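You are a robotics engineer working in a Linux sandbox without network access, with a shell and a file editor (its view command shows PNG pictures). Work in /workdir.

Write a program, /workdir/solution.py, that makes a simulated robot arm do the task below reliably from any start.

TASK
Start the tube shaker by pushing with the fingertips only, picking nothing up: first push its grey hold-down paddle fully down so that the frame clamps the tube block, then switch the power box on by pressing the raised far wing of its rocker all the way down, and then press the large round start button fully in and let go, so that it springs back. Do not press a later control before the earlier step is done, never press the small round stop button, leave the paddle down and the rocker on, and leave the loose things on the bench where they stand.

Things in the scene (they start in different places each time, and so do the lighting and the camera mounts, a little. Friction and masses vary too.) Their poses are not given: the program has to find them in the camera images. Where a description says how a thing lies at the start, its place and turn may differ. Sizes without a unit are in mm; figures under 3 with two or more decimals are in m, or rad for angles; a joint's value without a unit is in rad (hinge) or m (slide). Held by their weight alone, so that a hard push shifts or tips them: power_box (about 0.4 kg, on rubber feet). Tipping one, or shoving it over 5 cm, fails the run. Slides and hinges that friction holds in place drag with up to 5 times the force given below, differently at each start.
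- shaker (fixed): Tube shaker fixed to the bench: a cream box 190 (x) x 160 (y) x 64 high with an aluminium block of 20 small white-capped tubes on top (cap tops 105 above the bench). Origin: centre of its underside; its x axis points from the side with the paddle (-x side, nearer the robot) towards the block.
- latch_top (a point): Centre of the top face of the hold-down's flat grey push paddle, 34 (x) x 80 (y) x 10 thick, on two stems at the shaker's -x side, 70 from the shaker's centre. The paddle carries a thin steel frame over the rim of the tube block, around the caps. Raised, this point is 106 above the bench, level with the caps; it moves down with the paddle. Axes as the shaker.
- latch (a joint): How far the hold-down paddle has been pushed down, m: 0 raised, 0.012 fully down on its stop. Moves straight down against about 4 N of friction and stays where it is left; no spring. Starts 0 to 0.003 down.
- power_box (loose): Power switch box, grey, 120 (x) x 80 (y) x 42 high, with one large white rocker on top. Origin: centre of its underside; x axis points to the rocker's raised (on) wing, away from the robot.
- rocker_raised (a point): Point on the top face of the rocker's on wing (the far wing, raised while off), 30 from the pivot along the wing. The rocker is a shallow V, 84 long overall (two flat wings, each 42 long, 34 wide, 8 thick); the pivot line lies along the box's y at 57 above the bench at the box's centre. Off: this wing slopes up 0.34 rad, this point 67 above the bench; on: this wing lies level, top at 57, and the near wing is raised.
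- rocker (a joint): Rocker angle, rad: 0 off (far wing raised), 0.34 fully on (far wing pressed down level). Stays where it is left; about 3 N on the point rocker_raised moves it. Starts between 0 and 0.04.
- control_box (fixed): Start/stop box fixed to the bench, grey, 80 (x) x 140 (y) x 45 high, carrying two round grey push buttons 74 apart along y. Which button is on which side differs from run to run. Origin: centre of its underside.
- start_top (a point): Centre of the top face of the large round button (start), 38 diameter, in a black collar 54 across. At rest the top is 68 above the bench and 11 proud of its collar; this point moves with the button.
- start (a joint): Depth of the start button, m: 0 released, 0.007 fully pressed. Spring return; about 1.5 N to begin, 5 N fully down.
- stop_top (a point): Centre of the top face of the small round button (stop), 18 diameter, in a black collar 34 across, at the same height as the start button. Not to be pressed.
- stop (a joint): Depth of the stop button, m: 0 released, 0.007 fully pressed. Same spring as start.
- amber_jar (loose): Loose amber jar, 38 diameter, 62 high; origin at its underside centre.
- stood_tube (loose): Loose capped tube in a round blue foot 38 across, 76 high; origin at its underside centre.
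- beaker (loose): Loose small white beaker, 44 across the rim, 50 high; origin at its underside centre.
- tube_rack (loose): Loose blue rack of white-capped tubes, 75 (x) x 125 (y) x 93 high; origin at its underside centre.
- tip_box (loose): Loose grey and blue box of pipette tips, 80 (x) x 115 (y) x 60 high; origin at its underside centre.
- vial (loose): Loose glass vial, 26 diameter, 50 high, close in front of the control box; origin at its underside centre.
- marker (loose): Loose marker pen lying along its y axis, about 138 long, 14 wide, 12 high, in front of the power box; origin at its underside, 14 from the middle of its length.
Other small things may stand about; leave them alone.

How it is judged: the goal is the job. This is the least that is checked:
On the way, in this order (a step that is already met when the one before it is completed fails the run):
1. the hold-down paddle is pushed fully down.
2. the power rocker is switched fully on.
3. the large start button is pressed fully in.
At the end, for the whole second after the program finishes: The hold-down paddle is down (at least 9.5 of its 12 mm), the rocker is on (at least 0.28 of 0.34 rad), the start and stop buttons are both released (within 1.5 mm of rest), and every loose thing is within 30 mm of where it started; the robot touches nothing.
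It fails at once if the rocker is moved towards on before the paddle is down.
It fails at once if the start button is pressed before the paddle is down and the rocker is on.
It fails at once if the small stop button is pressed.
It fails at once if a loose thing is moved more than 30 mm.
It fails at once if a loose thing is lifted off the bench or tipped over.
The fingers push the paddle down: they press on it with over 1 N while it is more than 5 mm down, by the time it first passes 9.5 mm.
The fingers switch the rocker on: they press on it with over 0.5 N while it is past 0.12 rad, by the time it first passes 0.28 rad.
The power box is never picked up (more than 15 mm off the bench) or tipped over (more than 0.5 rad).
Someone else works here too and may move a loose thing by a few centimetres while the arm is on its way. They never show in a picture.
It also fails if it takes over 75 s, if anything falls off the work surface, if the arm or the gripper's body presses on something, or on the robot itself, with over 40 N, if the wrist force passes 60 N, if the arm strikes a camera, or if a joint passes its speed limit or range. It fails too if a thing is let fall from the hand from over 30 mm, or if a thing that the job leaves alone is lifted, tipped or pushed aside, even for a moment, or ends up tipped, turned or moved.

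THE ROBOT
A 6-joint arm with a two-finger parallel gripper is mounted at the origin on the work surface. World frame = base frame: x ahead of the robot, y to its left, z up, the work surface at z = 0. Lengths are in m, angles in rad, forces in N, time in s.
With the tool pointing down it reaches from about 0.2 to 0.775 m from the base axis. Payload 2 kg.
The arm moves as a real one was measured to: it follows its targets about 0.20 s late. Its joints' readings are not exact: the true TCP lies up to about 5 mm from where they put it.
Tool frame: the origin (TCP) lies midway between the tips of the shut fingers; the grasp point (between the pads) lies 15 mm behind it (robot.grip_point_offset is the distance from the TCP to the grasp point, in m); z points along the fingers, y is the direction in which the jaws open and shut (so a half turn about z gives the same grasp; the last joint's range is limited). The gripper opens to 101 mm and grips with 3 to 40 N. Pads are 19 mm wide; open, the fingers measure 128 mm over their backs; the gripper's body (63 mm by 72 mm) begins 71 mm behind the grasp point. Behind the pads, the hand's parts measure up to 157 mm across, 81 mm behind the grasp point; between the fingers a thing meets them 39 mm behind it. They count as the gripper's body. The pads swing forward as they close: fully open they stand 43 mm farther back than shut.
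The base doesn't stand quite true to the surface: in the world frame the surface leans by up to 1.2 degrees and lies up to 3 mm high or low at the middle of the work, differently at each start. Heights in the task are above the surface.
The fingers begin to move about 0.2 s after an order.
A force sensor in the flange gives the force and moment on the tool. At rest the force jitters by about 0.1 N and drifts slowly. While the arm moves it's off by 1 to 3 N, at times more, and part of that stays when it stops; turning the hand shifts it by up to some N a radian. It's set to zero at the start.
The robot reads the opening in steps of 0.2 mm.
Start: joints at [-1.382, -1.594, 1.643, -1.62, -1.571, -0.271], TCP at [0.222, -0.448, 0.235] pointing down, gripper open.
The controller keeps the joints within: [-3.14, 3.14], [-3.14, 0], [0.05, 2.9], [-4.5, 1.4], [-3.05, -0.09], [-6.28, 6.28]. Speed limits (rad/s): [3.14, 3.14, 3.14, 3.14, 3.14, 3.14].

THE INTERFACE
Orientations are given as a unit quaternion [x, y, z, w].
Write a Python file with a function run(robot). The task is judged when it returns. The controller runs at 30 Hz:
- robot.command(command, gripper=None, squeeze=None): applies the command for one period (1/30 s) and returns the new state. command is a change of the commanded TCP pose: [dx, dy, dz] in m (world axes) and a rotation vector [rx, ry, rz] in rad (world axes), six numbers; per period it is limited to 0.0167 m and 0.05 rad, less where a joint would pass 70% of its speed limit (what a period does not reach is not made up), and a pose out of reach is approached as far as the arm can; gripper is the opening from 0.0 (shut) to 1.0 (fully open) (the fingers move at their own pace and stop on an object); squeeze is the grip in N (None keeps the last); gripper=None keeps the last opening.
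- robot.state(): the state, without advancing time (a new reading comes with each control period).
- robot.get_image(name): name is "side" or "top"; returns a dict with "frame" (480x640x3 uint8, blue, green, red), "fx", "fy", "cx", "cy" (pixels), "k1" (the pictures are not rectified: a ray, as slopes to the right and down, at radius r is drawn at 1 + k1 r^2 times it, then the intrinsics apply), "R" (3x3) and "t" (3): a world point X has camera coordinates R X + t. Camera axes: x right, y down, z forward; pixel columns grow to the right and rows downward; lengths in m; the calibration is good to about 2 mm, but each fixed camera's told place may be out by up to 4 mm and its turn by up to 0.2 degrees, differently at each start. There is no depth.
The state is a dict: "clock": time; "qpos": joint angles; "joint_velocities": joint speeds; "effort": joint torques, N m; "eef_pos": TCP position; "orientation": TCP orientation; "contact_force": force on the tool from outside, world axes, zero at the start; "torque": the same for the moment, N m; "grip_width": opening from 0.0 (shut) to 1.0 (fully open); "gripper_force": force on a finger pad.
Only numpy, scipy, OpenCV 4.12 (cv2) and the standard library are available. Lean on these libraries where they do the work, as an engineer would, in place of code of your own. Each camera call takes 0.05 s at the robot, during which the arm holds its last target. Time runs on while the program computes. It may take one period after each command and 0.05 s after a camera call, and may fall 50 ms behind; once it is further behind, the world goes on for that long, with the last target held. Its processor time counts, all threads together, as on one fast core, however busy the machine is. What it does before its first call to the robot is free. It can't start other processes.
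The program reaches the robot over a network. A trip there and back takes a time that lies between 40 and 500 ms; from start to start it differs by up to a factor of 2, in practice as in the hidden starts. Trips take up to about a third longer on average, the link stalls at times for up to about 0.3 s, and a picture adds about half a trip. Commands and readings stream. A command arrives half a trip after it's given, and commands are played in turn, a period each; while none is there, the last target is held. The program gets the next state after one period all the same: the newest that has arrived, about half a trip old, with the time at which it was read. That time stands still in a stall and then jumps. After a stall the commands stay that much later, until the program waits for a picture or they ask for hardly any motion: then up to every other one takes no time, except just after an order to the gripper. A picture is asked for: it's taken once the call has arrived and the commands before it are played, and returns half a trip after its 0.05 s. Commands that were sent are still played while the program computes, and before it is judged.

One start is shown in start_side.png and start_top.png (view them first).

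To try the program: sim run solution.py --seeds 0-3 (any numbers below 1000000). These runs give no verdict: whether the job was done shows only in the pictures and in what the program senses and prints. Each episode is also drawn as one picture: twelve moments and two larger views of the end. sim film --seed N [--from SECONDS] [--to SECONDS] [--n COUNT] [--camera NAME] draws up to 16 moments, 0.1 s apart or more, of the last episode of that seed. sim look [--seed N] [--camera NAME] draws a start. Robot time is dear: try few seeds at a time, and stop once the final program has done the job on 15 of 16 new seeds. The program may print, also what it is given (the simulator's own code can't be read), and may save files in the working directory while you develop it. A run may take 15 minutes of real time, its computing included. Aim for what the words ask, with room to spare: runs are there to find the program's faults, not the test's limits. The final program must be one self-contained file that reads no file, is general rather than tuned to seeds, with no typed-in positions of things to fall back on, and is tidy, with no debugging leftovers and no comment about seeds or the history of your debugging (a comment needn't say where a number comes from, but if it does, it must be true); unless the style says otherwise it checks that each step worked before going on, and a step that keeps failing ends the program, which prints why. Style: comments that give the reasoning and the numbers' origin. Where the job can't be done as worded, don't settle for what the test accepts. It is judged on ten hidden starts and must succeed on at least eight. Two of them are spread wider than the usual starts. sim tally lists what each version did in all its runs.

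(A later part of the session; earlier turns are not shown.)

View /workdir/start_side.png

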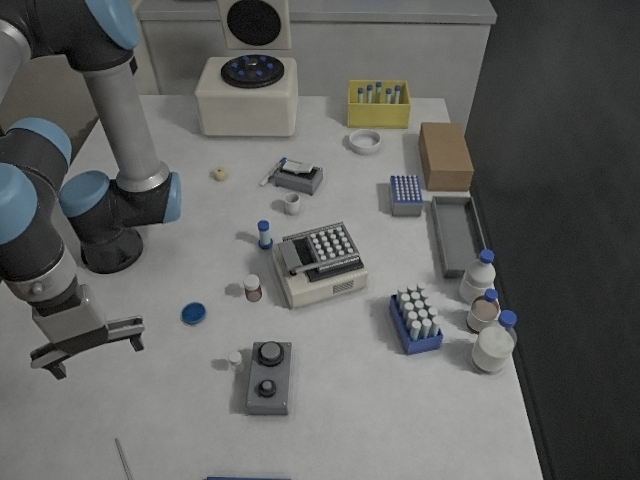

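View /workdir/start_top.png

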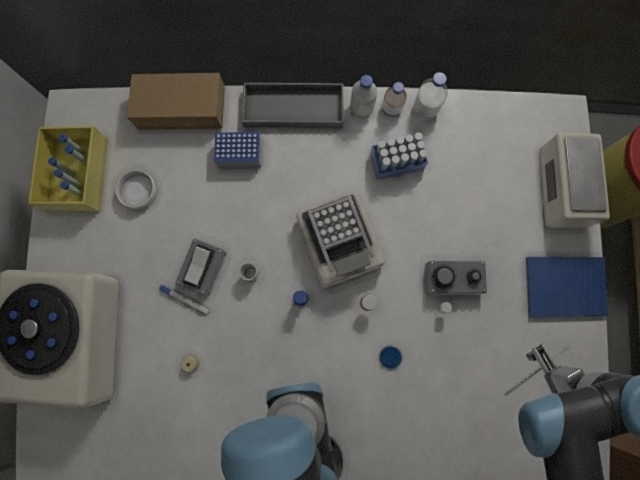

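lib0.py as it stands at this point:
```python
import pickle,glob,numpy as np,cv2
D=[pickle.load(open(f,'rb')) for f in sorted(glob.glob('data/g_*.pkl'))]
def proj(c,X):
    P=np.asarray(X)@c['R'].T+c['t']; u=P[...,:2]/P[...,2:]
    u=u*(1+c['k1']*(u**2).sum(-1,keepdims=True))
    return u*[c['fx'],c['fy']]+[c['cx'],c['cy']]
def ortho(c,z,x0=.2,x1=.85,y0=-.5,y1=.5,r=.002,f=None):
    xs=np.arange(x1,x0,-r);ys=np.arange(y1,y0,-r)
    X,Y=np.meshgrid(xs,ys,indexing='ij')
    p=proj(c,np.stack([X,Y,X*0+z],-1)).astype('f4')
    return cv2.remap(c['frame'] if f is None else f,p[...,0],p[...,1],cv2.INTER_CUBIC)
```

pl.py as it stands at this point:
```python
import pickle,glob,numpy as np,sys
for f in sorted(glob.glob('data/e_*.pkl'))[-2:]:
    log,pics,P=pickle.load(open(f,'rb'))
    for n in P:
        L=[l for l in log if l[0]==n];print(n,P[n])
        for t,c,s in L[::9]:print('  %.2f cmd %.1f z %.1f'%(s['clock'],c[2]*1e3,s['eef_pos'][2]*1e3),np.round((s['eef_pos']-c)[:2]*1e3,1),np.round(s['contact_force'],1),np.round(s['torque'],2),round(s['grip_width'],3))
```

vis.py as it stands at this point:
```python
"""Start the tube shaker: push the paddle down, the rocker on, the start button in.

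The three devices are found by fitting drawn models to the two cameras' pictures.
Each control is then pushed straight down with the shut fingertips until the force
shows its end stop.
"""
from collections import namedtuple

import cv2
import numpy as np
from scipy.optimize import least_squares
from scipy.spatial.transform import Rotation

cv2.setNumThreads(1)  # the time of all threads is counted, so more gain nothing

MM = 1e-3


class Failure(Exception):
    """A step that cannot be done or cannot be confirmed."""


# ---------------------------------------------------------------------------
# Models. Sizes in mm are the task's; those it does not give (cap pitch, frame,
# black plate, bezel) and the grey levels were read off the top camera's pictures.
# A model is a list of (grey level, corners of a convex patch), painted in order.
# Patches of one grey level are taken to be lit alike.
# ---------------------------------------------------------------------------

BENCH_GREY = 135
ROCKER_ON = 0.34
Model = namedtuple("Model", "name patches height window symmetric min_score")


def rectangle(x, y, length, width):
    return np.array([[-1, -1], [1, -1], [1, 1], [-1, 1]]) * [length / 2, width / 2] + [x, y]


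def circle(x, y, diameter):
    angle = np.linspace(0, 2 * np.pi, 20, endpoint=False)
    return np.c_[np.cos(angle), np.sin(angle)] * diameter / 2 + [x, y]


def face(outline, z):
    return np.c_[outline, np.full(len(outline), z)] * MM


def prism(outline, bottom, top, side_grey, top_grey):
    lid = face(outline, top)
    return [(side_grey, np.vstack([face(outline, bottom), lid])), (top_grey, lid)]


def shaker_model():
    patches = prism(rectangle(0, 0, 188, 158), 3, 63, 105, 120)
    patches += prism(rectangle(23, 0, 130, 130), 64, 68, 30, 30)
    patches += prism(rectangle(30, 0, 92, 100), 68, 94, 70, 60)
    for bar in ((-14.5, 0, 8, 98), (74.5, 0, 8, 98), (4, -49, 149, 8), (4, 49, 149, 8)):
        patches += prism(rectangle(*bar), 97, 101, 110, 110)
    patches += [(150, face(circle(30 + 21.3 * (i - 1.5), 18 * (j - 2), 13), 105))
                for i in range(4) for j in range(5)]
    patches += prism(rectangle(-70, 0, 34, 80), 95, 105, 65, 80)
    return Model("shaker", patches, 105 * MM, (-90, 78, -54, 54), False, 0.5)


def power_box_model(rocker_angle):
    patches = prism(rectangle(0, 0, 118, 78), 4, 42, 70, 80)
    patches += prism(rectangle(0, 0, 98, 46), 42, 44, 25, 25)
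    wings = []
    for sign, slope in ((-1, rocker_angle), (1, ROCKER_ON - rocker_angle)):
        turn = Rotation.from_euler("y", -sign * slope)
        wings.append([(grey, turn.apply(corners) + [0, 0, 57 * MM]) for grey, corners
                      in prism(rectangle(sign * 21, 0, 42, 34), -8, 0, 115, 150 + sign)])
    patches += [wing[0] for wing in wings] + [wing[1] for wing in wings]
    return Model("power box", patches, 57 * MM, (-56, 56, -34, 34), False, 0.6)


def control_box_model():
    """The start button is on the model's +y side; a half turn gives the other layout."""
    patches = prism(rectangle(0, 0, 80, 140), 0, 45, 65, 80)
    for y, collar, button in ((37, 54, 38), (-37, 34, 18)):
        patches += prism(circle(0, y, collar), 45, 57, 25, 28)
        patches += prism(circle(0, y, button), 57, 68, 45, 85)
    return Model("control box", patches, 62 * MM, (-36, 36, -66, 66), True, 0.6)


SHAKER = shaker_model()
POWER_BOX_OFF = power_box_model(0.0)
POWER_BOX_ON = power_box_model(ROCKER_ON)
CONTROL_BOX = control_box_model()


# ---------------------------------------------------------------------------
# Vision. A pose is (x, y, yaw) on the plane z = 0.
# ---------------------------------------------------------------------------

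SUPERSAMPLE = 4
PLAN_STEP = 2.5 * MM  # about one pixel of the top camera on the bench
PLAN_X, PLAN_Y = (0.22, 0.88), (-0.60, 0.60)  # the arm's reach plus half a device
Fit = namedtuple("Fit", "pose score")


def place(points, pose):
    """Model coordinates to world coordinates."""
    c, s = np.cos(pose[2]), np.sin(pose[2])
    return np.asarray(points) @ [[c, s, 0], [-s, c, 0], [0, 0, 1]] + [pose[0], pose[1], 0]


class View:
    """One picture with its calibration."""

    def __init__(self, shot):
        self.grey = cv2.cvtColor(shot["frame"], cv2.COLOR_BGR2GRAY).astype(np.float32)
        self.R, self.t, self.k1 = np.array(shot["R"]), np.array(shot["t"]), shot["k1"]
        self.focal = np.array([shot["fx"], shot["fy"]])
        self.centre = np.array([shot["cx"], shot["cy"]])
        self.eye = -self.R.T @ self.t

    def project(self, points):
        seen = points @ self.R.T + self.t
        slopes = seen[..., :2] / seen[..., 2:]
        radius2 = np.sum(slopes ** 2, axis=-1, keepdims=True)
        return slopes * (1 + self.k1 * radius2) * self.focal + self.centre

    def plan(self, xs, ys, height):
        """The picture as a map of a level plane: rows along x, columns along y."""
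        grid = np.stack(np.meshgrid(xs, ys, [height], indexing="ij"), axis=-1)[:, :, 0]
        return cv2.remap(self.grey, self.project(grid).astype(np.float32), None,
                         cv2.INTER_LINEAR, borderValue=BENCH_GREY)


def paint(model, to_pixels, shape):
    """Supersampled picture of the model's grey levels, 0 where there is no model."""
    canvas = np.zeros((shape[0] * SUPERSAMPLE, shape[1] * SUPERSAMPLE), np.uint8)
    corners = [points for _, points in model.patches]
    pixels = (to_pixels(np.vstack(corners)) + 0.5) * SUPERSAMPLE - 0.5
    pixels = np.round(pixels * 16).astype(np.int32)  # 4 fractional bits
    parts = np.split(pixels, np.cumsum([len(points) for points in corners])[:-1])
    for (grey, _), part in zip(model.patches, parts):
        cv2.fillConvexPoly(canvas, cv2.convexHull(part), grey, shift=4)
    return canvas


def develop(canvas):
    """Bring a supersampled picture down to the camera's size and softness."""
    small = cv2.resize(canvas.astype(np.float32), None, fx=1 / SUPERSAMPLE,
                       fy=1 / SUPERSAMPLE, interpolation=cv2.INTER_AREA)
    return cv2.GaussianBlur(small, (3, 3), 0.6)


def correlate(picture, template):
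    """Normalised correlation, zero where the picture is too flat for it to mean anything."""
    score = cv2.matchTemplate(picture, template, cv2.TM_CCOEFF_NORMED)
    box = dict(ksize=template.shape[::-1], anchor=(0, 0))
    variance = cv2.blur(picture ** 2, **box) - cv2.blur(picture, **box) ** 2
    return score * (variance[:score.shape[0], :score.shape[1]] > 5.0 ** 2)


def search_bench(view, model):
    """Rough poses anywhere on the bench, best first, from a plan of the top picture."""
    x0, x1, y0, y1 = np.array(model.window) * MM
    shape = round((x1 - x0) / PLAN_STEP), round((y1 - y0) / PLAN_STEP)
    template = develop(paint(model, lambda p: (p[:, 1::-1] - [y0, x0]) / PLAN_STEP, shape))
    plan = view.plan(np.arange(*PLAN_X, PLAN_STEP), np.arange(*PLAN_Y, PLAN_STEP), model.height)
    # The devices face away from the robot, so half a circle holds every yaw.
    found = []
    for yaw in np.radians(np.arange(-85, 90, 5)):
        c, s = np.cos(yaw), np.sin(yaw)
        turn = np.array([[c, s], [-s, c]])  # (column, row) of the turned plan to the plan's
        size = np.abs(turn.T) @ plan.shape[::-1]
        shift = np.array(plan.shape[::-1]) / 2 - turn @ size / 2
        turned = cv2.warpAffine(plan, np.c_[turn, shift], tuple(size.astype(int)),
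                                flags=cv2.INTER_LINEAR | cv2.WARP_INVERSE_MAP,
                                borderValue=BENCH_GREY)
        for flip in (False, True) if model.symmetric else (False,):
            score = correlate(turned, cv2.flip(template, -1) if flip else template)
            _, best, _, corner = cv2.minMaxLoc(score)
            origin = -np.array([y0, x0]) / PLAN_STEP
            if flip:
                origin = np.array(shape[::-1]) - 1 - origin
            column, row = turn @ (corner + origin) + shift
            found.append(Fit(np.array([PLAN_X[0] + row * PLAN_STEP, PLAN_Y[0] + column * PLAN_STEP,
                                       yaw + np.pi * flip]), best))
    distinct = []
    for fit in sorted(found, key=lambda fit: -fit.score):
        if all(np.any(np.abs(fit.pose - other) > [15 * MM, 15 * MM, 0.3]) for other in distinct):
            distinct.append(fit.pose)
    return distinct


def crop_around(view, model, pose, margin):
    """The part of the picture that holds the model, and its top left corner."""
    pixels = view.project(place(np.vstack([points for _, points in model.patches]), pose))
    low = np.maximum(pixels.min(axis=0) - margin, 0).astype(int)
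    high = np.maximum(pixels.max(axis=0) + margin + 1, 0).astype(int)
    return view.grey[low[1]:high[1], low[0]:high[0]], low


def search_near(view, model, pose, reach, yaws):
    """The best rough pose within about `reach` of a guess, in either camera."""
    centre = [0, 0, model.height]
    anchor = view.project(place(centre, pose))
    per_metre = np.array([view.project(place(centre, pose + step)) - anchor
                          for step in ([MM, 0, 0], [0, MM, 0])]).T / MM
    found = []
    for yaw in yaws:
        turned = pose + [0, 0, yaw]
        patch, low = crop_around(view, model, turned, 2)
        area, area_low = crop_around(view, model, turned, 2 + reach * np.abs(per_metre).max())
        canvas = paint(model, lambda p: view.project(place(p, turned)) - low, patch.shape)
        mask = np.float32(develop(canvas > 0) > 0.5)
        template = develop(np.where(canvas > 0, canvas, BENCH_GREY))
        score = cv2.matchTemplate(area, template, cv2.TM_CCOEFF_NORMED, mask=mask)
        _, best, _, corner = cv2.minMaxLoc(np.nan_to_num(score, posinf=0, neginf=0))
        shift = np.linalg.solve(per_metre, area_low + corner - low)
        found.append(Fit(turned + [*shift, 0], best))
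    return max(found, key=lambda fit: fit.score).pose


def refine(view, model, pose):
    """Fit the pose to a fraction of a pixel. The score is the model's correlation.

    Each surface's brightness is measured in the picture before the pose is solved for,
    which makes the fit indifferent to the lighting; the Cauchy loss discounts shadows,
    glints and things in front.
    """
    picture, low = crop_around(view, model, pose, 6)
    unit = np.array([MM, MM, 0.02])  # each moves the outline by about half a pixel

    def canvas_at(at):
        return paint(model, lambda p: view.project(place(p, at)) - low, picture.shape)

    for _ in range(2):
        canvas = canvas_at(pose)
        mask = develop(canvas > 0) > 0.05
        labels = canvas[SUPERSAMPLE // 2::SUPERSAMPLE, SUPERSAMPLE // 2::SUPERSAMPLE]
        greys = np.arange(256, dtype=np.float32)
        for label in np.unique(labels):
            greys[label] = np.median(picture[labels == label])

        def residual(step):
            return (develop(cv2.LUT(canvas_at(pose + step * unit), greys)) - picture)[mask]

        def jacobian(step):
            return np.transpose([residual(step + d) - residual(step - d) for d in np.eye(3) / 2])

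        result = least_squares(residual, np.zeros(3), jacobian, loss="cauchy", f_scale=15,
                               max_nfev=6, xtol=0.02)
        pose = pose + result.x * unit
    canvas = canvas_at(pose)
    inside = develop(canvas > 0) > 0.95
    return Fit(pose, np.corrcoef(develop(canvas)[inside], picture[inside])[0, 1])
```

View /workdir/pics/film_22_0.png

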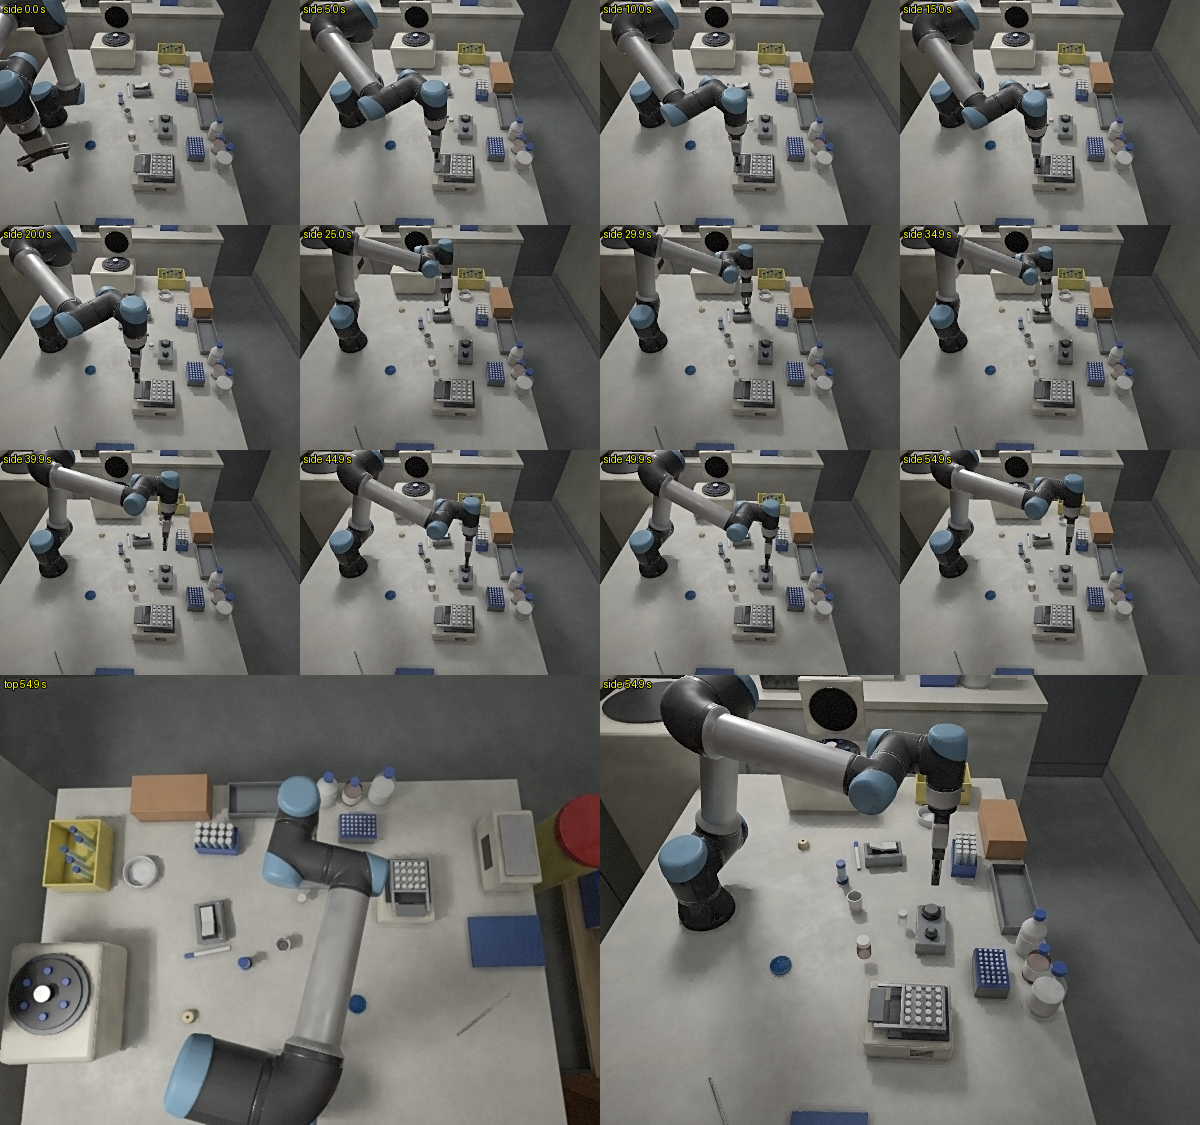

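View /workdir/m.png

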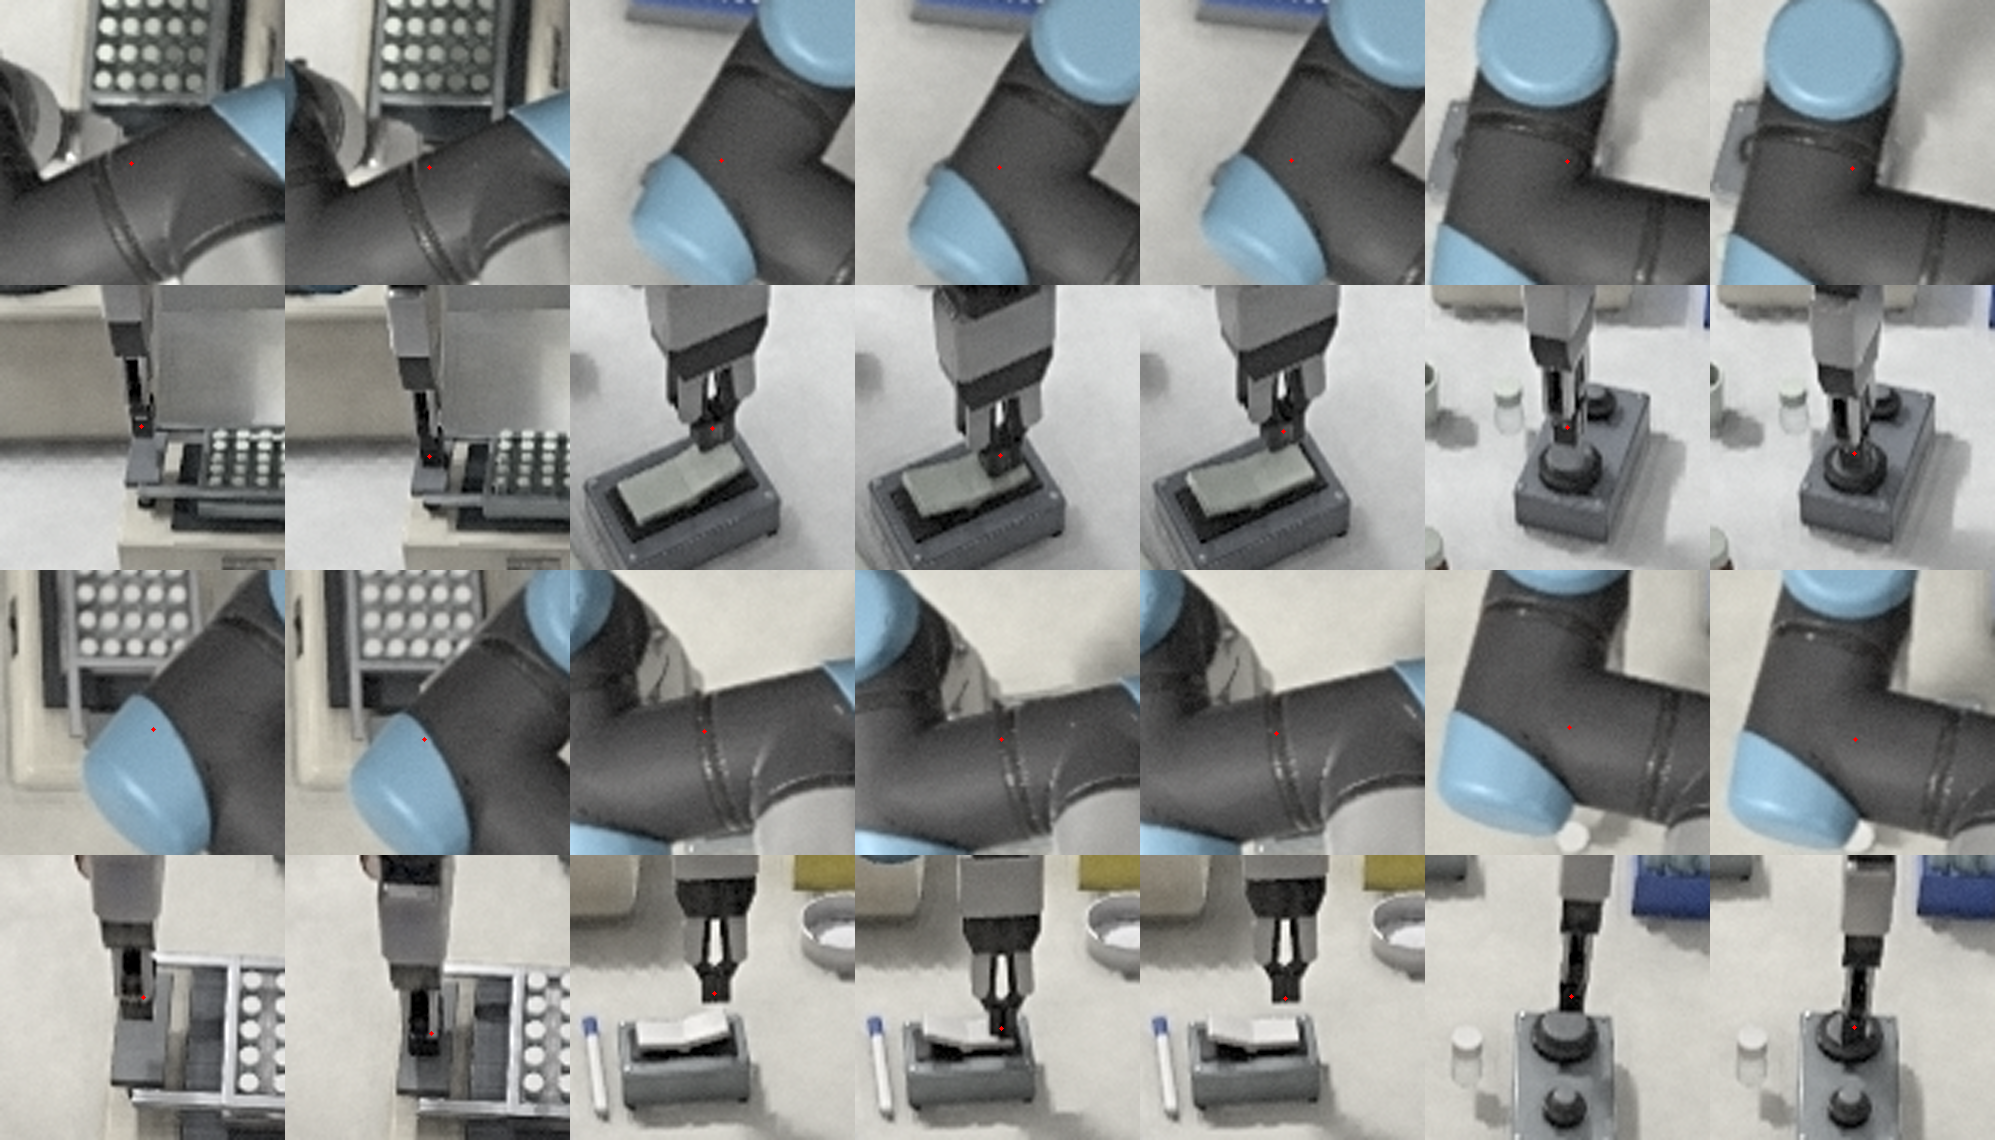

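```bash
cd /workdir; cat > pl2.py <<'E'
import pickle,glob,numpy as np,sys
for f in sorted(glob.glob('data/e_*.pkl'))[-2:]:
    log,pics,P=pickle.load(open(f,'rb'))
    idx=[i for i in range(1,len(log)) if log[i][0] in P and log[i-1][0]=='go']
    for i in idx:
        print(log[i][0],' '.join('%.0f:%.1f'%(s['eef_pos'][2]*1e3,s['contact_force'][2]) for t,c,s in log[i-110:i:4]))
    i=[i for i in range(1,len(log)) if log[i][0]=='up' and log[i-1][0]!='up'][-1]
    print('up',' '.join('%.1f:%.1f'%(s['eef_pos'][2]*1e3,s['contact_force'][2]) for t,c,s in log[i:i+40]))
    ck=np.diff([l[2]['clock'] for l in log]);print('clock steps',np.percentile(ck,[5,25,50,75,95,99]),(ck==0).mean())
E
python3 pl2.py
mkdir -p looks; time (for s in $(seq 100 219); do for c in top side; do p=$(sim look --seed $s --camera $c | sed 's/picture: //'); mv $p looks/${c}_$s.png; done; done); ls looks | wc -l; python3 -c "
import cv2;print(cv2.imread('looks/top_100.png').shape)"
```

```text
shaker 187:0.3 184:-0.5 182:-0.1 180:0.3 178:0.1 176:-1.1 174:0.5 173:-1.2 172:0.1 171:-0.3 170:0.0 169:0.7 160:-0.1 147:-0.5 135:-0.1 132:0.3 130:0.2 130:0.5 130:0.3 130:0.2 128:0.7 123:0.6 117:0.3 111:0.3 110:0.3 110:0.4 110:0.3 110:0.3
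power box 170:-0.3 170:-0.2 170:0.8 170:0.6 170:-0.6 170:0.3 170:-0.3 170:0.4 170:0.7 170:0.8 170:0.5 166:1.2 146:1.7 125:-1.5 101:-0.7 93:0.1 91:0.1 90:0.1 90:0.1 90:0.1 87:-0.1 82:0.7 75:0.2 72:0.0 70:1.2 70:3.1 70:3.5 70:3.6
control box 137:-0.1 161:-0.1 167:-0.1 169:0.4 170:0.6 170:0.2 170:-0.0 170:1.5 170:-1.2 170:0.5 170:0.4 167:1.1 151:1.1 125:-0.5 103:-0.0 95:0.0 91:0.1 90:0.2 90:0.5 90:0.5 88:0.9 80:0.2 75:-0.3 72:0.1 71:0.4 70:0.3 70:0.6 70:0.4
up 61.0:33.1 61.0:33.6 61.0:33.4 61.0:33.4 61.0:33.2 61.0:33.5 61.0:33.2 61.0:33.6 61.0:33.3 61.0:33.2 61.0:32.8 61.0:29.7 61.3:18.1 61.7:5.0 62.3:3.6 63.5:3.8 65.2:3.1 67.3:2.1 69.0:0.5 71.5:0.0 74.0:-0.1 76.0:-0.0 78.6:-0.3 80.9:0.0 84.0:0.8 85.5:0.5 86.7:0.3 87.8:0.5 88.4:0.5 88.9:0.5 90.0:0.1 90.0:0.0 90.0:0.4 90.0:0.2 90.0:0.3 90.0:0.3 90.0:0.3 90.0:0.2 90.0:0.3 90.0:0.2
clock steps [0.0084 0.0333 0.0333 0.0334 0.0584 0.1167] 0.029234737747205503
shaker 232:0.7 229:0.1 224:0.2 215:-0.3 209:-1.6 205:0.4 195:1.7 188:-0.9 180:-0.3 177:0.4 172:-0.3 170:-0.0 163:0.8 151:-0.4 145:0.2 137:-0.0 136:-0.3 135:-0.3 135:0.1 135:0.0 133:0.7 130:0.8 121:0.4 117:-0.0 116:0.2 115:0.0 115:0.2 115:0.3
power box 170:0.2 170:0.1 170:1.9 170:0.3 170:-0.9 170:-0.9 170:0.1 170:0.2 170:0.3 170:-0.3 170:-0.4 170:0.3 166:1.3 148:0.8 129:-0.1 110:-0.8 103:0.3 100:0.0 100:0.0 100:0.4 98:0.3 92:0.0 86:0.5 84:0.2 81:0.4 80:0.3 80:0.4 80:0.4
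control box 170:0.3 170:0.5 170:0.1 170:-0.1 170:0.9 170:0.3 170:0.1 170:0.0 170:-0.1 170:-0.3 170:-0.1 170:0.7 162:1.2 134:1.0 114:-0.2 102:-0.3 99:0.4 98:0.4 98:0.3 98:0.6 97:0.2 90:0.3 83:0.2 80:0.0 79:0.1 78:0.3 78:0.3 78:0.2
up 63.7:29.7 63.7:29.7 63.7:29.5 63.7:29.5 63.7:29.8 63.7:29.7 63.7:29.5 63.7:29.8 63.7:29.7 63.7:29.4 63.7:29.8 63.7:28.9 63.8:26.4 64.3:10.1 64.8:4.1 65.9:3.8 67.1:2.8 69.2:1.9 71.7:0.1 73.0:-0.2 73.0:-0.2 73.7:-0.8 76.7:-0.1 79.8:-0.5 82.8:-0.2 91.2:0.7 92.1:-0.5 93.7:0.4 94.8:0.2 96.1:-0.0 97.8:-0.5 97.8:-0.4 97.8:-0.4 97.8:-0.6 97.8:-0.6 97.8:-0.6 97.8:-0.5 97.8:-0.5 97.8:-0.6 97.8:-0.8
clock steps [0.       0.0333   0.0333   0.0334   0.0667   0.184958] 0.05694227769110764
240
(480, 640, 3)

real	4m10.622s
user	0m5.966s
sys	0m1.415s
```

```bash
cd /workdir; cat > solution.py <<'E'
"""Start the tube shaker: paddle down, rocker on, start button in and released.

The three devices are found by fitting drawn models to the two cameras' pictures.
Each control is then pushed straight down with the shut fingertips until the force
shows its end stop, and the stroke is checked before the next control is touched.
"""
from collections import namedtuple

import cv2
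import numpy as np
from scipy.optimize import least_squares
from scipy.spatial.transform import Rotation

cv2.setNumThreads(1)  # the time of all threads is counted, so more gain nothing

MM = 1e-3
ATTEMPTS = 3


class Failure(Exception):
    """A step that cannot be done or cannot be confirmed."""


# ---------------------------------------------------------------------------
# Models. A model is a list of (grey level, corners of a convex patch), painted
# in order; patches of one grey level are taken to be lit alike. Sizes (mm) are
# the task's, less a little for rounded edges. The sizes it does not give (caps,
# frame, black plate, bezel) and the grey levels were estimated from pictures.
# ---------------------------------------------------------------------------

BENCH_GREY = 135
ROCKER_ON = 0.34

# aim:       where the fingertips go, in the device's own frame (m)
# window:    x and y range (mm) of the plan that is searched for on the bench
# two_ways:  whether it may stand either way round
# min_score: correlation that tells a true fit from a chance one
Model = namedtuple("Model", "name patches aim window two_ways min_score")


def rectangle(x, y, length, width):
    return np.array([[-1, -1], [1, -1], [1, 1], [-1, 1]]) * [length / 2, width / 2] + [x, y]


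def circle(x, y, diameter):
    angle = np.linspace(0, 2 * np.pi, 20, endpoint=False)
    return np.c_[np.cos(angle), np.sin(angle)] * diameter / 2 + [x, y]


def face(outline, z):
    return np.c_[outline, np.full(len(outline), z)] * MM


def prism(outline, bottom, top, side_grey, top_grey):
    lid = face(outline, top)
    return [(side_grey, np.vstack([face(outline, bottom), lid])), (top_grey, lid)]


def shaker_model():
    patches = prism(rectangle(0, 0, 188, 158), 3, 63, 105, 120)  # body
    patches += prism(rectangle(23, 0, 130, 130), 64, 68, 30, 30)  # black plate
    patches += prism(rectangle(30, 0, 92, 100), 68, 94, 70, 60)  # tube block
    for bar in ((-14.5, 0, 8, 98), (74.5, 0, 8, 98), (4, -49, 149, 8), (4, 49, 149, 8)):
        patches += prism(rectangle(*bar), 97, 101, 110, 110)  # frame
    patches += [(150, face(circle(30 + 21.3 * (i - 1.5), 18 * (j - 2), 13), 105))
                for i in range(4) for j in range(5)]  # caps
    patches += prism(rectangle(-70, 0, 34, 80), 95, 105, 65, 80)  # paddle, 1 mm down
    return Model("shaker", patches, np.array([-70, 0, 105]) * MM, (-90, 78, -54, 54), False, 0.55)


def power_box_model(rocker_angle):
    patches = prism(rectangle(0, 0, 118, 78), 4, 42, 70, 80)  # box
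    patches += prism(rectangle(0, 0, 98, 46), 42, 44, 25, 25)  # bezel
    wings = []
    for sign, slope in ((-1, rocker_angle), (1, ROCKER_ON - rocker_angle)):
        turn = Rotation.from_euler("y", -sign * slope)
        wings.append([(grey, turn.apply(corners) + [0, 0, 57 * MM]) for grey, corners
                      in prism(rectangle(sign * 21, 0, 42, 34), -8, 0, 115, 150 + sign)])
    patches += [wing[0] for wing in wings] + [wing[1] for wing in wings]
    # The shut fingertips are about 23 mm across. Centred 25 mm from the pivot they keep
    # 13 mm clear of the rising near wing, and their far edge meets the slope 70 mm up.
    return Model("power box", patches, np.array([25, 0, 70]) * MM, (-56, 56, -34, 34), False, 0.7)


def control_box_model():
    """The start button is on the model's +y side; a half turn gives the other layout."""
    patches = prism(rectangle(0, 0, 80, 140), 0, 45, 65, 80)
    for y, collar, button in ((37, 54, 38), (-37, 34, 18)):
        patches += prism(circle(0, y, collar), 45, 57, 25, 28)
        patches += prism(circle(0, y, button), 57, 68, 45, 85)
    return Model("control box", patches, np.array([0, 37, 68]) * MM, (-36, 36, -66, 66), True, 0.65)


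SHAKER = shaker_model()
POWER_BOX_OFF = power_box_model(0.0)
POWER_BOX_ON = power_box_model(ROCKER_ON)
CONTROL_BOX = control_box_model()


# ---------------------------------------------------------------------------
# Finding a model in one picture. A pose is (x, y, yaw) on the plane z = 0.
# ---------------------------------------------------------------------------

CAMERAS = ("top", "side")
SUPERSAMPLE = 4
PLAN_STEP = 2.5 * MM  # about one pixel of the top camera on the bench
PLAN_X, PLAN_Y = (0.20, 0.90), (-0.65, 0.65)  # the part of the bench that is searched
Fit = namedtuple("Fit", "view model pose score")


def place(points, pose):
    """Model coordinates to world coordinates."""
    c, s = np.cos(pose[2]), np.sin(pose[2])
    return np.asarray(points) @ [[c, s, 0], [-s, c, 0], [0, 0, 1]] + [pose[0], pose[1], 0]


class View:
    """One picture with its calibration."""

    def __init__(self, camera, shot):
        self.camera = camera
        self.grey = cv2.cvtColor(shot["frame"], cv2.COLOR_BGR2GRAY).astype(np.float32)
        self.R, self.t, self.k1 = np.array(shot["R"]), np.array(shot["t"]), shot["k1"]
        self.focal = np.array([shot["fx"], shot["fy"]])
        self.centre = np.array([shot["cx"], shot["cy"]])
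        self.eye = -self.R.T @ self.t

    def project(self, points):
        seen = points @ self.R.T + self.t
        slopes = seen[..., :2] / seen[..., 2:]
        radius2 = np.sum(slopes ** 2, axis=-1, keepdims=True)
        return slopes * (1 + self.k1 * radius2) * self.focal + self.centre

    def plan(self, height):
        """The picture as a map of a level plane: rows along x, columns along y."""
        x, y = np.meshgrid(np.arange(*PLAN_X, PLAN_STEP), np.arange(*PLAN_Y, PLAN_STEP),
                           indexing="ij")
        pixels = self.project(np.stack([x, y, np.full_like(x, height)], axis=-1))
        return cv2.remap(self.grey, pixels.astype(np.float32), None, cv2.INTER_LINEAR,
                         borderValue=BENCH_GREY)


def paint(model, to_pixels, shape):
    """Supersampled picture of the model's grey levels, 0 where there is no model."""
    canvas = np.zeros((shape[0] * SUPERSAMPLE, shape[1] * SUPERSAMPLE), np.uint8)
    corners = [points for _, points in model.patches]
    pixels = (to_pixels(np.vstack(corners)) + 0.5) * SUPERSAMPLE - 0.5
    pixels = np.round(pixels * 16).astype(np.int32)  # 4 fractional bits
    parts = np.split(pixels, np.cumsum([len(points) for points in corners])[:-1])
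    for (grey, _), part in zip(model.patches, parts):
        cv2.fillConvexPoly(canvas, cv2.convexHull(part), grey, shift=4)
    return canvas


def develop(canvas):
    """Bring a supersampled picture down to the camera's size and softness."""
    small = cv2.resize(canvas.astype(np.float32), None, fx=1 / SUPERSAMPLE,
                       fy=1 / SUPERSAMPLE, interpolation=cv2.INTER_AREA)
    return cv2.GaussianBlur(small, (3, 3), 0.6)


def correlate(picture, template):
    """Normalised correlation, zero where the picture is too flat for it to mean anything."""
    score = cv2.matchTemplate(picture, template, cv2.TM_CCOEFF_NORMED)
    box = dict(ksize=template.shape[::-1], anchor=(0, 0))
    variance = cv2.blur(picture ** 2, **box) - cv2.blur(picture, **box) ** 2
    return score * (variance[:score.shape[0], :score.shape[1]] > 5.0 ** 2)  # noise is about 2


def search_bench(view, model):
    """Distinct rough poses anywhere on the bench, best first."""
    x0, x1, y0, y1 = np.array(model.window) * MM
    shape = round((x1 - x0) / PLAN_STEP), round((y1 - y0) / PLAN_STEP)
    template = develop(paint(model, lambda p: (p[:, 1::-1] - [y0, x0]) / PLAN_STEP, shape))
    origin = -np.array([y0, x0]) / PLAN_STEP  # the model's, in the template
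    layouts = [(template, origin, 0.0)]
    if model.two_ways:
        layouts.append((cv2.flip(template, -1), np.array(shape[::-1]) - 1 - origin, np.pi))
    plan = view.plan(model.aim[2])
    found = []
    # The devices' x axes point away from the robot, so half a circle holds every yaw.
    for yaw in np.radians(np.arange(-85, 90, 5)):
        c, s = np.cos(yaw), np.sin(yaw)
        turn = np.array([[c, s], [-s, c]])  # (column, row) of the turned plan to the plan's
        size = np.abs(turn.T) @ plan.shape[::-1]
        shift = np.array(plan.shape[::-1]) / 2 - turn @ size / 2
        turned = cv2.warpAffine(plan, np.c_[turn, shift], tuple(size.astype(int)),
                                flags=cv2.INTER_LINEAR | cv2.WARP_INVERSE_MAP,
                                borderValue=BENCH_GREY)
        for pattern, offset, half_turn in layouts:
            _, score, _, corner = cv2.minMaxLoc(correlate(turned, pattern))
            y, x = (turn @ (corner + offset) + shift) * PLAN_STEP + [PLAN_Y[0], PLAN_X[0]]
            found.append((score, x, y, yaw + half_turn))
    distinct = []
    for pose in np.array(sorted(found, reverse=True))[:, 1:]:
        if all(np.any(np.abs(pose - other) > [15 * MM, 15 * MM, 0.3]) for other in distinct):
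            distinct.append(pose)
    return distinct


def crop_around(view, model, pose, margin):
    """The part of the picture that holds the model, and its top left corner."""
    pixels = view.project(place(np.vstack([points for _, points in model.patches]), pose))
    limit = np.array(view.grey.shape[::-1])
    low = np.clip(pixels.min(axis=0) - margin, 0, limit - 1).astype(int)
    high = np.clip(pixels.max(axis=0) + margin + 1, 1, limit).astype(int)
    return view.grey[low[1]:high[1], low[0]:high[0]], low


def search_near(view, model, pose, reach, turns=(0.0,)):
    """The best rough pose within about `reach` of a guess, trying the given turns."""
    anchor = view.project(place(model.aim, pose))
    per_metre = np.array([view.project(place(model.aim, pose + step)) - anchor
                          for step in ([MM, 0, 0], [0, MM, 0])]).T / MM
    found = []
    for turn in turns:
        turned = pose + [0, 0, turn]
        patch, low = crop_around(view, model, turned, 2)
        area, area_low = crop_around(view, model, turned, 2 + reach * np.abs(per_metre).max())
        canvas = paint(model, lambda p: view.project(place(p, turned)) - low, patch.shape)
        template = develop(np.where(canvas > 0, canvas, BENCH_GREY))
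        scores = cv2.matchTemplate(area, template, cv2.TM_CCOEFF_NORMED,
                                   mask=np.float32(develop(canvas > 0) > 0.5))
        _, score, _, corner = cv2.minMaxLoc(np.nan_to_num(scores, posinf=0, neginf=0))
        shift = np.linalg.solve(per_metre, area_low + corner - low)
        found.append((score, *(turned + [*shift, 0])))
    return np.array(max(found)[1:])


def refine(view, model, pose):
    """Fit the pose to a fraction of a pixel. The score is the model's correlation.

    Each surface's brightness is measured in the picture before the pose is solved for,
    which takes the lighting out of the fit; the Cauchy loss discounts shadows, glints
    and things in front.
    """
    picture, low = crop_around(view, model, pose, 6)
    unit = np.array([MM, MM, 0.02])  # each moves the outline by about half a pixel

    def canvas_at(at):
        return paint(model, lambda p: view.project(place(p, at)) - low, picture.shape)

    def residual(step):
        return (develop(cv2.LUT(canvas_at(pose + step * unit), greys)) - picture)[mask]

    def jacobian(step):
        return np.transpose([residual(step + d) - residual(step - d) for d in np.eye(3) / 2])

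    if min(picture.shape) < 20:  # all but out of the picture
        return Fit(view, model, pose, 0.0)
    for _ in range(3):
        canvas = canvas_at(pose)
        mask = develop(canvas > 0) > 0.05
        labels = canvas[SUPERSAMPLE // 2::SUPERSAMPLE, SUPERSAMPLE // 2::SUPERSAMPLE]
        greys = np.arange(256, dtype=np.float32)
        for label in np.unique(labels):
            greys[label] = np.median(picture[labels == label])
        pose = pose + unit * least_squares(residual, np.zeros(3), jacobian, loss="cauchy",
                                           f_scale=15, max_nfev=6, xtol=0.02).x
    canvas = canvas_at(pose)
    inside = develop(canvas > 0) > 0.95
    score = np.corrcoef(develop(canvas)[inside], picture[inside])[0, 1]
    return Fit(view, model, pose, np.nan_to_num(score))


def best_of(fits):
    return max(fits, key=lambda fit: fit.score)


def is_good(fit):
    return fit.score >= fit.model.min_score


def locate(views, model):
    """The good fits of a device, one per view; glare may spoil either camera's."""
    for view in views:
        fit = best_of(refine(view, model, pose) for pose in search_bench(view, model)[:3])
        if is_good(fit):
            others = [refine(other, model, search_near(other, model, fit.pose, 30 * MM))
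                      for other in views if other is not view]
            return [fit, *filter(is_good, others)]
    return []


# ---------------------------------------------------------------------------
# From fits to places in the world.
# ---------------------------------------------------------------------------

Target = namedtuple("Target", "point pose")


class Survey:
    """Solves all sightings together with the bench's lean and the cameras' errors.

    Two rays alone would put a device up to 10 mm too high or low. The errors are shared
    by all sightings and their sizes are known, so they can largely be told apart. It also
    lets a later sighting by one camera profit from the earlier ones by both.
    """

    # Standard deviations, about 0.6 of the bounds in the task.
    BENCH = [2 * MM, 0.012, 0.012]  # height at the middle of the work, two slopes
    CAMERA = [2.5 * MM] * 3 + [0.002] * 3  # place, turn
    PIXEL = 0.5  # the calibration's 2 mm is a little under a pixel

    def __init__(self):
        self.sightings = []

    def add(self, fits):
        """Record the fits of one device in one place; returns the sighting's number."""
        self.sightings.append(fits)
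        return len(self.sightings) - 1

    def target(self, number):
        seen = [[place(fit.model.aim, fit.pose) for fit in fits] for fits in self.sightings]
        rough = np.array([points[0] for points in seen])
        spread = np.array(self.BENCH + self.CAMERA * len(CAMERAS))

        def unpack(unknowns):
            errors, shifts = np.split(unknowns, [len(spread)])
            bench, cameras = np.split(errors * spread, [3])
            lift = bench[0] + (rough - rough.mean(axis=0))[:, :2] @ bench[1:]
            points = rough + np.c_[shifts.reshape(-1, 2) * MM, lift]
            return errors, dict(zip(CAMERAS, cameras.reshape(-1, 6))), points

        def residual(unknowns):
            errors, cameras, points = unpack(unknowns)
            misses = [errors]
            for point, fits, places in zip(points, self.sightings, seen):
                for (view, *_), where in zip(fits, places):
                    shift, turn = np.split(cameras[view.camera], 2)
                    apparent = point + shift + np.cross(turn, point - view.eye)
                    misses.append((view.project(apparent) - view.project(where)) / self.PIXEL)
            return np.concatenate(misses)

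        solution = least_squares(residual, np.zeros(len(spread) + 2 * len(rough)), max_nfev=8)
        return Target(unpack(solution.x)[2][number], self.sightings[number][0].pose)


# ---------------------------------------------------------------------------
# The arm.
# ---------------------------------------------------------------------------

PERIOD = 1 / 30
TRAVEL_HEIGHT = 0.16  # the tallest thing among the devices is 106 mm
HOVER = 28 * MM  # above a control: well clear of it, and the side camera sees under the hand
PEAK_SPEED, PEAK_TURN_RATE = 0.35, 1.1  # m/s and rad/s, inside the controller's limits


class Arm:
    """Keeps the commanded pose, which runs up to about a second ahead of the readings."""

    def __init__(self, robot):
        self.robot = robot
        # Shut and squeezed, the two fingers make one stiff pusher.
        self.state = robot.command(np.zeros(6), gripper=0.0, squeeze=40.0)
        self.adopt_reading()
        self.home = self.goal.copy(), self.attitude

    @property
    def position(self):
        return np.array(self.state["eef_pos"])

    @property
    def lift_force(self):
        return self.state["contact_force"][2]

    def adopt_reading(self):
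        self.goal = self.position
        self.attitude = Rotation.from_quat(self.state["orientation"])

    def look(self, camera):
        return View(camera, self.robot.get_image(camera))

    def step(self, shift=(0, 0, 0), turn=(0, 0, 0)):
        """Command one period; returns the time that the new reading adds (0 in a stall)."""
        before = self.state["clock"]
        self.state = self.robot.command(np.r_[shift, turn])
        self.goal = self.goal + shift
        return self.state["clock"] - before

    def glide(self, point, attitude=None):
        """Send a straight move with a half-cosine profile, without waiting for its end."""
        attitude = self.attitude if attitude is None else attitude
        shift, turn = point - self.goal, (attitude * self.attitude.inv()).as_rotvec()
        duration = np.pi / 2 * max(np.linalg.norm(shift) / PEAK_SPEED,
                                   np.linalg.norm(turn) / PEAK_TURN_RATE, 0.3)
        phase = np.linspace(0, np.pi, int(duration / PERIOD) + 2)
        for share in np.diff(-np.cos(phase) / 2):
            self.step(share * shift, share * turn)
        self.attitude = attitude

    def settle(self):
        """Wait for the readings to reach the command; False if they stay short of it."""
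        for _ in range(int(2.5 / PERIOD)):
            if np.linalg.norm(self.position - self.goal) < 1 * MM:
                return True
            self.step()
        self.adopt_reading()  # the controller dropped part of the move
        return False

    def rise(self):
        if self.goal[2] < TRAVEL_HEIGHT - MM:
            self.glide(np.r_[self.goal[:2], TRAVEL_HEIGHT])

    def go(self, point, attitude):
        """Move to a pose; anything but a small sideways move is made over the top."""
        for _ in range(ATTEMPTS):
            if np.linalg.norm((point - self.goal)[:2]) > 15 * MM:
                self.rise()
                self.glide(np.r_[point[:2], max(point[2], TRAVEL_HEIGHT)], attitude)
            if np.linalg.norm(point - self.goal) > 1 * MM:
                self.glide(point, attitude)
            if self.settle():
                return
        raise Failure(f"the arm cannot reach {np.round(point, 3)}")

    def park(self):
        """Back to the start, where the arm hides nothing from either camera."""
        self.go(*self.home)

    def hover(self, target, control):
        """Stand over a control, turned the nearer of the two equivalent ways."""
        device = Rotation.from_euler("z", target.pose[2]) * Rotation.from_euler("y", control.tilt)
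        options = [device * Rotation.from_euler("ZX", [control.turn + half, np.pi])
                   for half in (0, np.pi)]
        attitude = min(options, key=lambda option: (option * self.attitude.inv()).magnitude())
        self.go(target.point + [0, 0, HOVER], attitude)


# ---------------------------------------------------------------------------
# Pressing. Against a stop the arm was measured at 13 to 19 N/mm, and a command
# shows in the readings about 0.7 s later, so the force must be limited by how
# far the command may run ahead, not by reacting to it.
# ---------------------------------------------------------------------------

HEIGHT_DOUBT = 10 * MM  # a control is felt for from this far above its estimated height
APPROACH_SPEED = 25 * MM  # per s, down to there
LEAD = 2.5 * MM  # of the command over the reading: about 40 N if the fingers met something rigid
FEEL_SPEED = 6 * MM  # per s, if the lead allows
CREEP_SPEED = 1.3 * MM  # per s, where the stop may come: about 15 N of overshoot
STOP_MARGIN = 6.0  # N over the control's own resistance that mean its end stop
DWELL = 0.3  # s for which that force must last, so that a jolt is not taken for the stop

# turn, tilt:  of the hand about the device's z and y; at turn 0 the jaws lie along its y
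# touch:       force that means contact, about 0.6 of the least that moves the control
# resistance:  the most force that moving it can take
# stroke:      least and most travel that is plausible from first touch to the stop
Control = namedtuple("Control", "name turn tilt touch resistance stroke")
# 12 mm less the 0 to 3 that it starts down; up to 5 x 4 N.
PADDLE = Control("paddle", 0.0, 0.0, 2.4, 20.0, (8 * MM, 14 * MM))
# The wing drops 0.34 of the 28 to 42 mm at which the fingers' far edge meets it, less what
# it starts down; up to 5 x 3 N. The tilt exceeds the bench's lean, so that this edge, with
# its longer lever, bears all the way. Jaws along the rocker hide less of it from the side.
ROCKER = Control("rocker", np.pi / 2, 0.04, 1.5, 15.0, (8 * MM, 16 * MM))
# 7 mm, of which the start may be missed, as the spring begins with only 1.5 N.
BUTTON = Control("start button", 0.0, 0.0, 1.0, 5.0, (5 * MM, 9 * MM))

# Heights of the first touch, of the stop and of the last touch on the way up.
Stroke = namedtuple("Stroke", "touched stopped released")


def resting_force(arm):
    readings = []
    for _ in range(8):
        arm.step()
        readings.append(arm.lift_force)
    return np.median(readings)


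def push_to_stop(arm, control, top, zero):
    """Descend onto a control; returns the heights of touch and stop, or None if it found none."""
    shortest, longest = control.stroke
    touched, resistance, drag = arm.position[2], control.resistance, []
    stopped, held, elapsed = None, 0.0, PERIOD
    while held < DWELL:
        z, force = arm.position[2], arm.lift_force - zero
        if force < control.touch:
            touched, resistance, drag = z, control.resistance, []
        if touched < top - 1.5 * HEIGHT_DOUBT or touched - z > longest:
            return None
        # Half way through the shortest stroke the resistance is known, and the stop can be
        # recognised at a lower force than the worst case would ask for.
        if shortest / 4 < touched - z < shortest / 2:
            drag.append(force)
        elif touched - z >= shortest / 2 and drag:
            resistance = np.median(drag)

        if force > resistance + STOP_MARGIN:
            stopped = z if stopped is None else stopped
            held, drop = held + min(elapsed, PERIOD), 0.0
        else:
            stopped, held = None, 0.0
            if force < control.touch and arm.goal[2] > top + HEIGHT_DOUBT:
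                drop = APPROACH_SPEED * PERIOD
            else:
                room = arm.goal[2] - max(z - LEAD, touched - shortest)
                creep = CREEP_SPEED * PERIOD if elapsed > 0 else 0.0  # never blind in a stall
                drop = np.clip(room, creep, FEEL_SPEED * PERIOD)
        elapsed = arm.step((0, 0, -drop))
    return touched, stopped


def press(arm, control, target):
    """Press a control from above and come back to hover; returns the stroke or None."""
    arm.hover(target, control)
    above, zero = arm.goal.copy(), resting_force(arm)
    heights = push_to_stop(arm, control, target.point[2], zero)
    # Leave gently at first, noting how far the control follows the fingertips up.
    released = arm.position[2]
    for _ in range(int(2.5 / PERIOD)):
        arm.step((0, 0, np.clip(above[2] - arm.goal[2], 0, APPROACH_SPEED * PERIOD)))
        if arm.lift_force - zero < control.touch:
            break
        released = arm.position[2]
    arm.go(above, arm.attitude)
    if heights is None:
        print(f"{control.name}: no end stop was felt")
        return None
    stroke = Stroke(*heights, released)
    print(f"{control.name}: pushed {(stroke.touched - stroke.stopped) / MM:.1f} mm to a stop, "
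          f"came back {max(stroke.released - stroke.stopped, 0) / MM:.1f} mm")
    return stroke


def is_full_stroke(control, travel):
    return control.stroke[0] <= travel <= control.stroke[1]


# ---------------------------------------------------------------------------
# The task.
# ---------------------------------------------------------------------------

def find_devices(arm, survey, models):
    """Targets for the given devices, from both cameras; the arm must be parked."""
    numbers = {}
    for _ in range(ATTEMPTS):
        views = [arm.look(camera) for camera in CAMERAS]
        for model in models:
            if model.name not in numbers and (fits := locate(views, model)):
                numbers[model.name] = survey.add(fits)
        if len(numbers) == len(models):
            return [survey.target(numbers[model.name]) for model in models]
    missing = [model.name for model in models if model.name not in numbers]
    raise Failure(f"cannot find the {' or the '.join(missing)} in the pictures")


def find_again(arm, survey, model):
    arm.park()
    return find_devices(arm, survey, [model])[0]


def see_rocker(arm, survey, camera, last):
    """The rocker's present target and whether it is on, or None if it is not seen well."""
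    view = arm.look(camera)
    turns = np.arange(-4, 5) * 0.12  # the box may have been turned as well as moved
    fit = best_of(refine(view, model, search_near(view, model, last.pose, 80 * MM, turns))
                  for model in (POWER_BOX_OFF, POWER_BOX_ON))
    if not is_good(fit):
        return None
    return survey.target(survey.add([fit])), fit.model is POWER_BOX_ON


def distance(a, b):
    return np.linalg.norm((a.point - b.point)[:2])


def follow_power_box(arm, survey, target):
    """Someone may move the box, so look from over the rocker until it is where expected."""
    for _ in range(ATTEMPTS):
        arm.hover(target, ROCKER)
        seen = see_rocker(arm, survey, "side", target)  # the arm hides it from the top camera
        if seen is None:
            arm.rise()
            arm.settle()
            seen = see_rocker(arm, survey, "side", target)
        if seen is None:
            arm.park()
            seen = see_rocker(arm, survey, "top", target)
            return seen[0] if seen else find_again(arm, survey, POWER_BOX_OFF)
        moved = distance(seen[0], target)
        if moved < 3 * MM:  # within the scatter between two pictures
            return target
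        print(f"power box: found {moved / MM:.0f} mm from where it was")
        target = seen[0]
    raise Failure("the power box does not stay in one place")


def push_paddle(arm, survey, target):
    first_touch = -np.inf  # the paddle stays down, so the strokes of all attempts add up
    for attempt in range(ATTEMPTS):
        if attempt:
            target = find_again(arm, survey, SHAKER)
        if stroke := press(arm, PADDLE, target):
            first_touch = max(first_touch, stroke.touched)
            if is_full_stroke(PADDLE, first_touch - stroke.stopped):
                return
    raise Failure("the paddle did not go down to its stop")


def switch_on(arm, survey, target):
    for _ in range(ATTEMPTS):
        target = follow_power_box(arm, survey, target)
        if stroke := press(arm, ROCKER, target):
            if seen := see_rocker(arm, survey, "side", target):
                now, is_on = seen
                print(f"rocker: seen {'on' if is_on else 'off'}")
                # A stop felt well off the aim may not have been the rocker's own.
                if is_on and distance(now, target) < 10 * MM:
                    return
            elif is_full_stroke(ROCKER, stroke.touched - stroke.stopped):
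                return
    raise Failure("the rocker did not switch on")


def press_start(arm, survey, target):
    for attempt in range(ATTEMPTS):
        if attempt:
            target = find_again(arm, survey, CONTROL_BOX)
        stroke = press(arm, BUTTON, target)
        # The readings are too sparse on the way up to show the whole return; 3 mm is more
        # than the arm's own give, so it shows that the spring is pushing the button back.
        if (stroke and is_full_stroke(BUTTON, stroke.touched - stroke.stopped)
                and stroke.released - stroke.stopped > 3 * MM):
            return
    raise Failure("the start button did not go fully in and spring back")


def run(robot):
    arm, survey = Arm(robot), Survey()
    try:
        paddle, rocker, button = find_devices(arm, survey, [SHAKER, POWER_BOX_OFF, CONTROL_BOX])
        push_paddle(arm, survey, paddle)
        switch_on(arm, survey, rocker)
        press_start(arm, survey, button)
        print("done: paddle down, rocker on, start button pressed and released")
    except Failure as failure:
        print(f"stopped: {failure}")
    arm.rise()
    arm.settle()
E
cat > tv2.py <<'E'
from solution import *
from lib0 import D
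import time,pickle,glob,sys
from multiprocessing import Pool
def job(s):
    V=[]
    for n in CAMERAS:
        c=dict(D[4][n][0]);c['frame']=cv2.imread(f'looks/{n}_{s}.png');V.append(View(n,c))
    out=[]
    for m in (SHAKER,POWER_BOX_OFF,CONTROL_BOX):
        r=[]
        for v in V:
            f=sorted([refine(v,m,p) for p in search_bench(v,m)[:3]],key=lambda f:-f.score)
            wrong=max([q.score for q in f if np.any(abs(q.pose-f[0].pose)>[.008,.008,.2])]+[0])
            r+=[f[0].score,wrong,*f[0].pose]
        near=refine(V[1],m,search_near(V[1],m,np.array(r[2:5]),.08))
        out.append(r+[near.score,*near.pose])
    return out
if __name__=='__main__':
    A=np.array(Pool(4).map(job,range(100,220)));np.save('A.npy',A)
    np.set_printoptions(precision=2,suppress=True,linewidth=200)
    for k in range(3):
        a=A[:,k];o=np.argsort(a[:,0])[:6]
        print('top worst',o+100,a[o,0],'max wrong',np.sort(a[:,1])[-5:])
        print(' range',a[:,2:5].min(0),a[:,2:5].max(0))
        agree=(np.abs(a[:,2:5]-a[:,7:10])<[.09,.09,.2]).all(1)
        print(' side global agree',agree.sum(),'scores of disagree',np.sort(a[~agree,5])[-8:],'near worst',np.argsort(a[:,10])[:8]+100,np.sort(a[:,10])[:8])
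E
time OPENBLAS_NUM_THREADS=1 python3 tv2.py
```

```text
top worst [137 218 110 167 212 216] [0.28 0.39 0.39 0.5  0.51 0.56] max wrong [0.51 0.51 0.51 0.52 0.52]
 range [ 0.32 -0.42 -1.25] [0.76 0.4  0.72]
 side global agree 95 scores of disagree [0.57 0.59 0.61 0.62 0.63 0.64 0.81 0.83] near worst [130 218 137 183 196 162 202 133] [-0.03  0.1   0.11  0.13  0.18  0.2   0.21  0.26]
top worst [143 151 147 202 102 138] [0.84 0.85 0.85 0.89 0.89 0.89] max wrong [0.7  0.71 0.73 0.73 0.78]
 range [ 0.34 -0.43 -0.56] [0.71 0.41 0.88]
 side global agree 98 scores of disagree [0.68 0.7  0.73 0.79 0.82 0.85 0.87 0.93] near worst [195 132 216 133 125 171 212 120] [0.67 0.77 0.78 0.79 0.79 0.81 0.83 0.83]
top worst [106 216 136 135 121 217] [0.66 0.71 0.72 0.73 0.73 0.73] max wrong [0.58 0.58 0.58 0.59 0.6 ]
 range [ 0.29 -0.4  -0.52] [0.73 0.43 3.91]
 side global agree 113 scores of disagree [0.25 0.33 0.35 0.36 0.37 0.38 0.4 ] near worst [151 183 212 218 130 215 158 139] [0.59 0.62 0.64 0.67 0.68 0.68 0.68 0.69]

real	1m8.407s
user	3m55.508s
sys	0m9.840s
```

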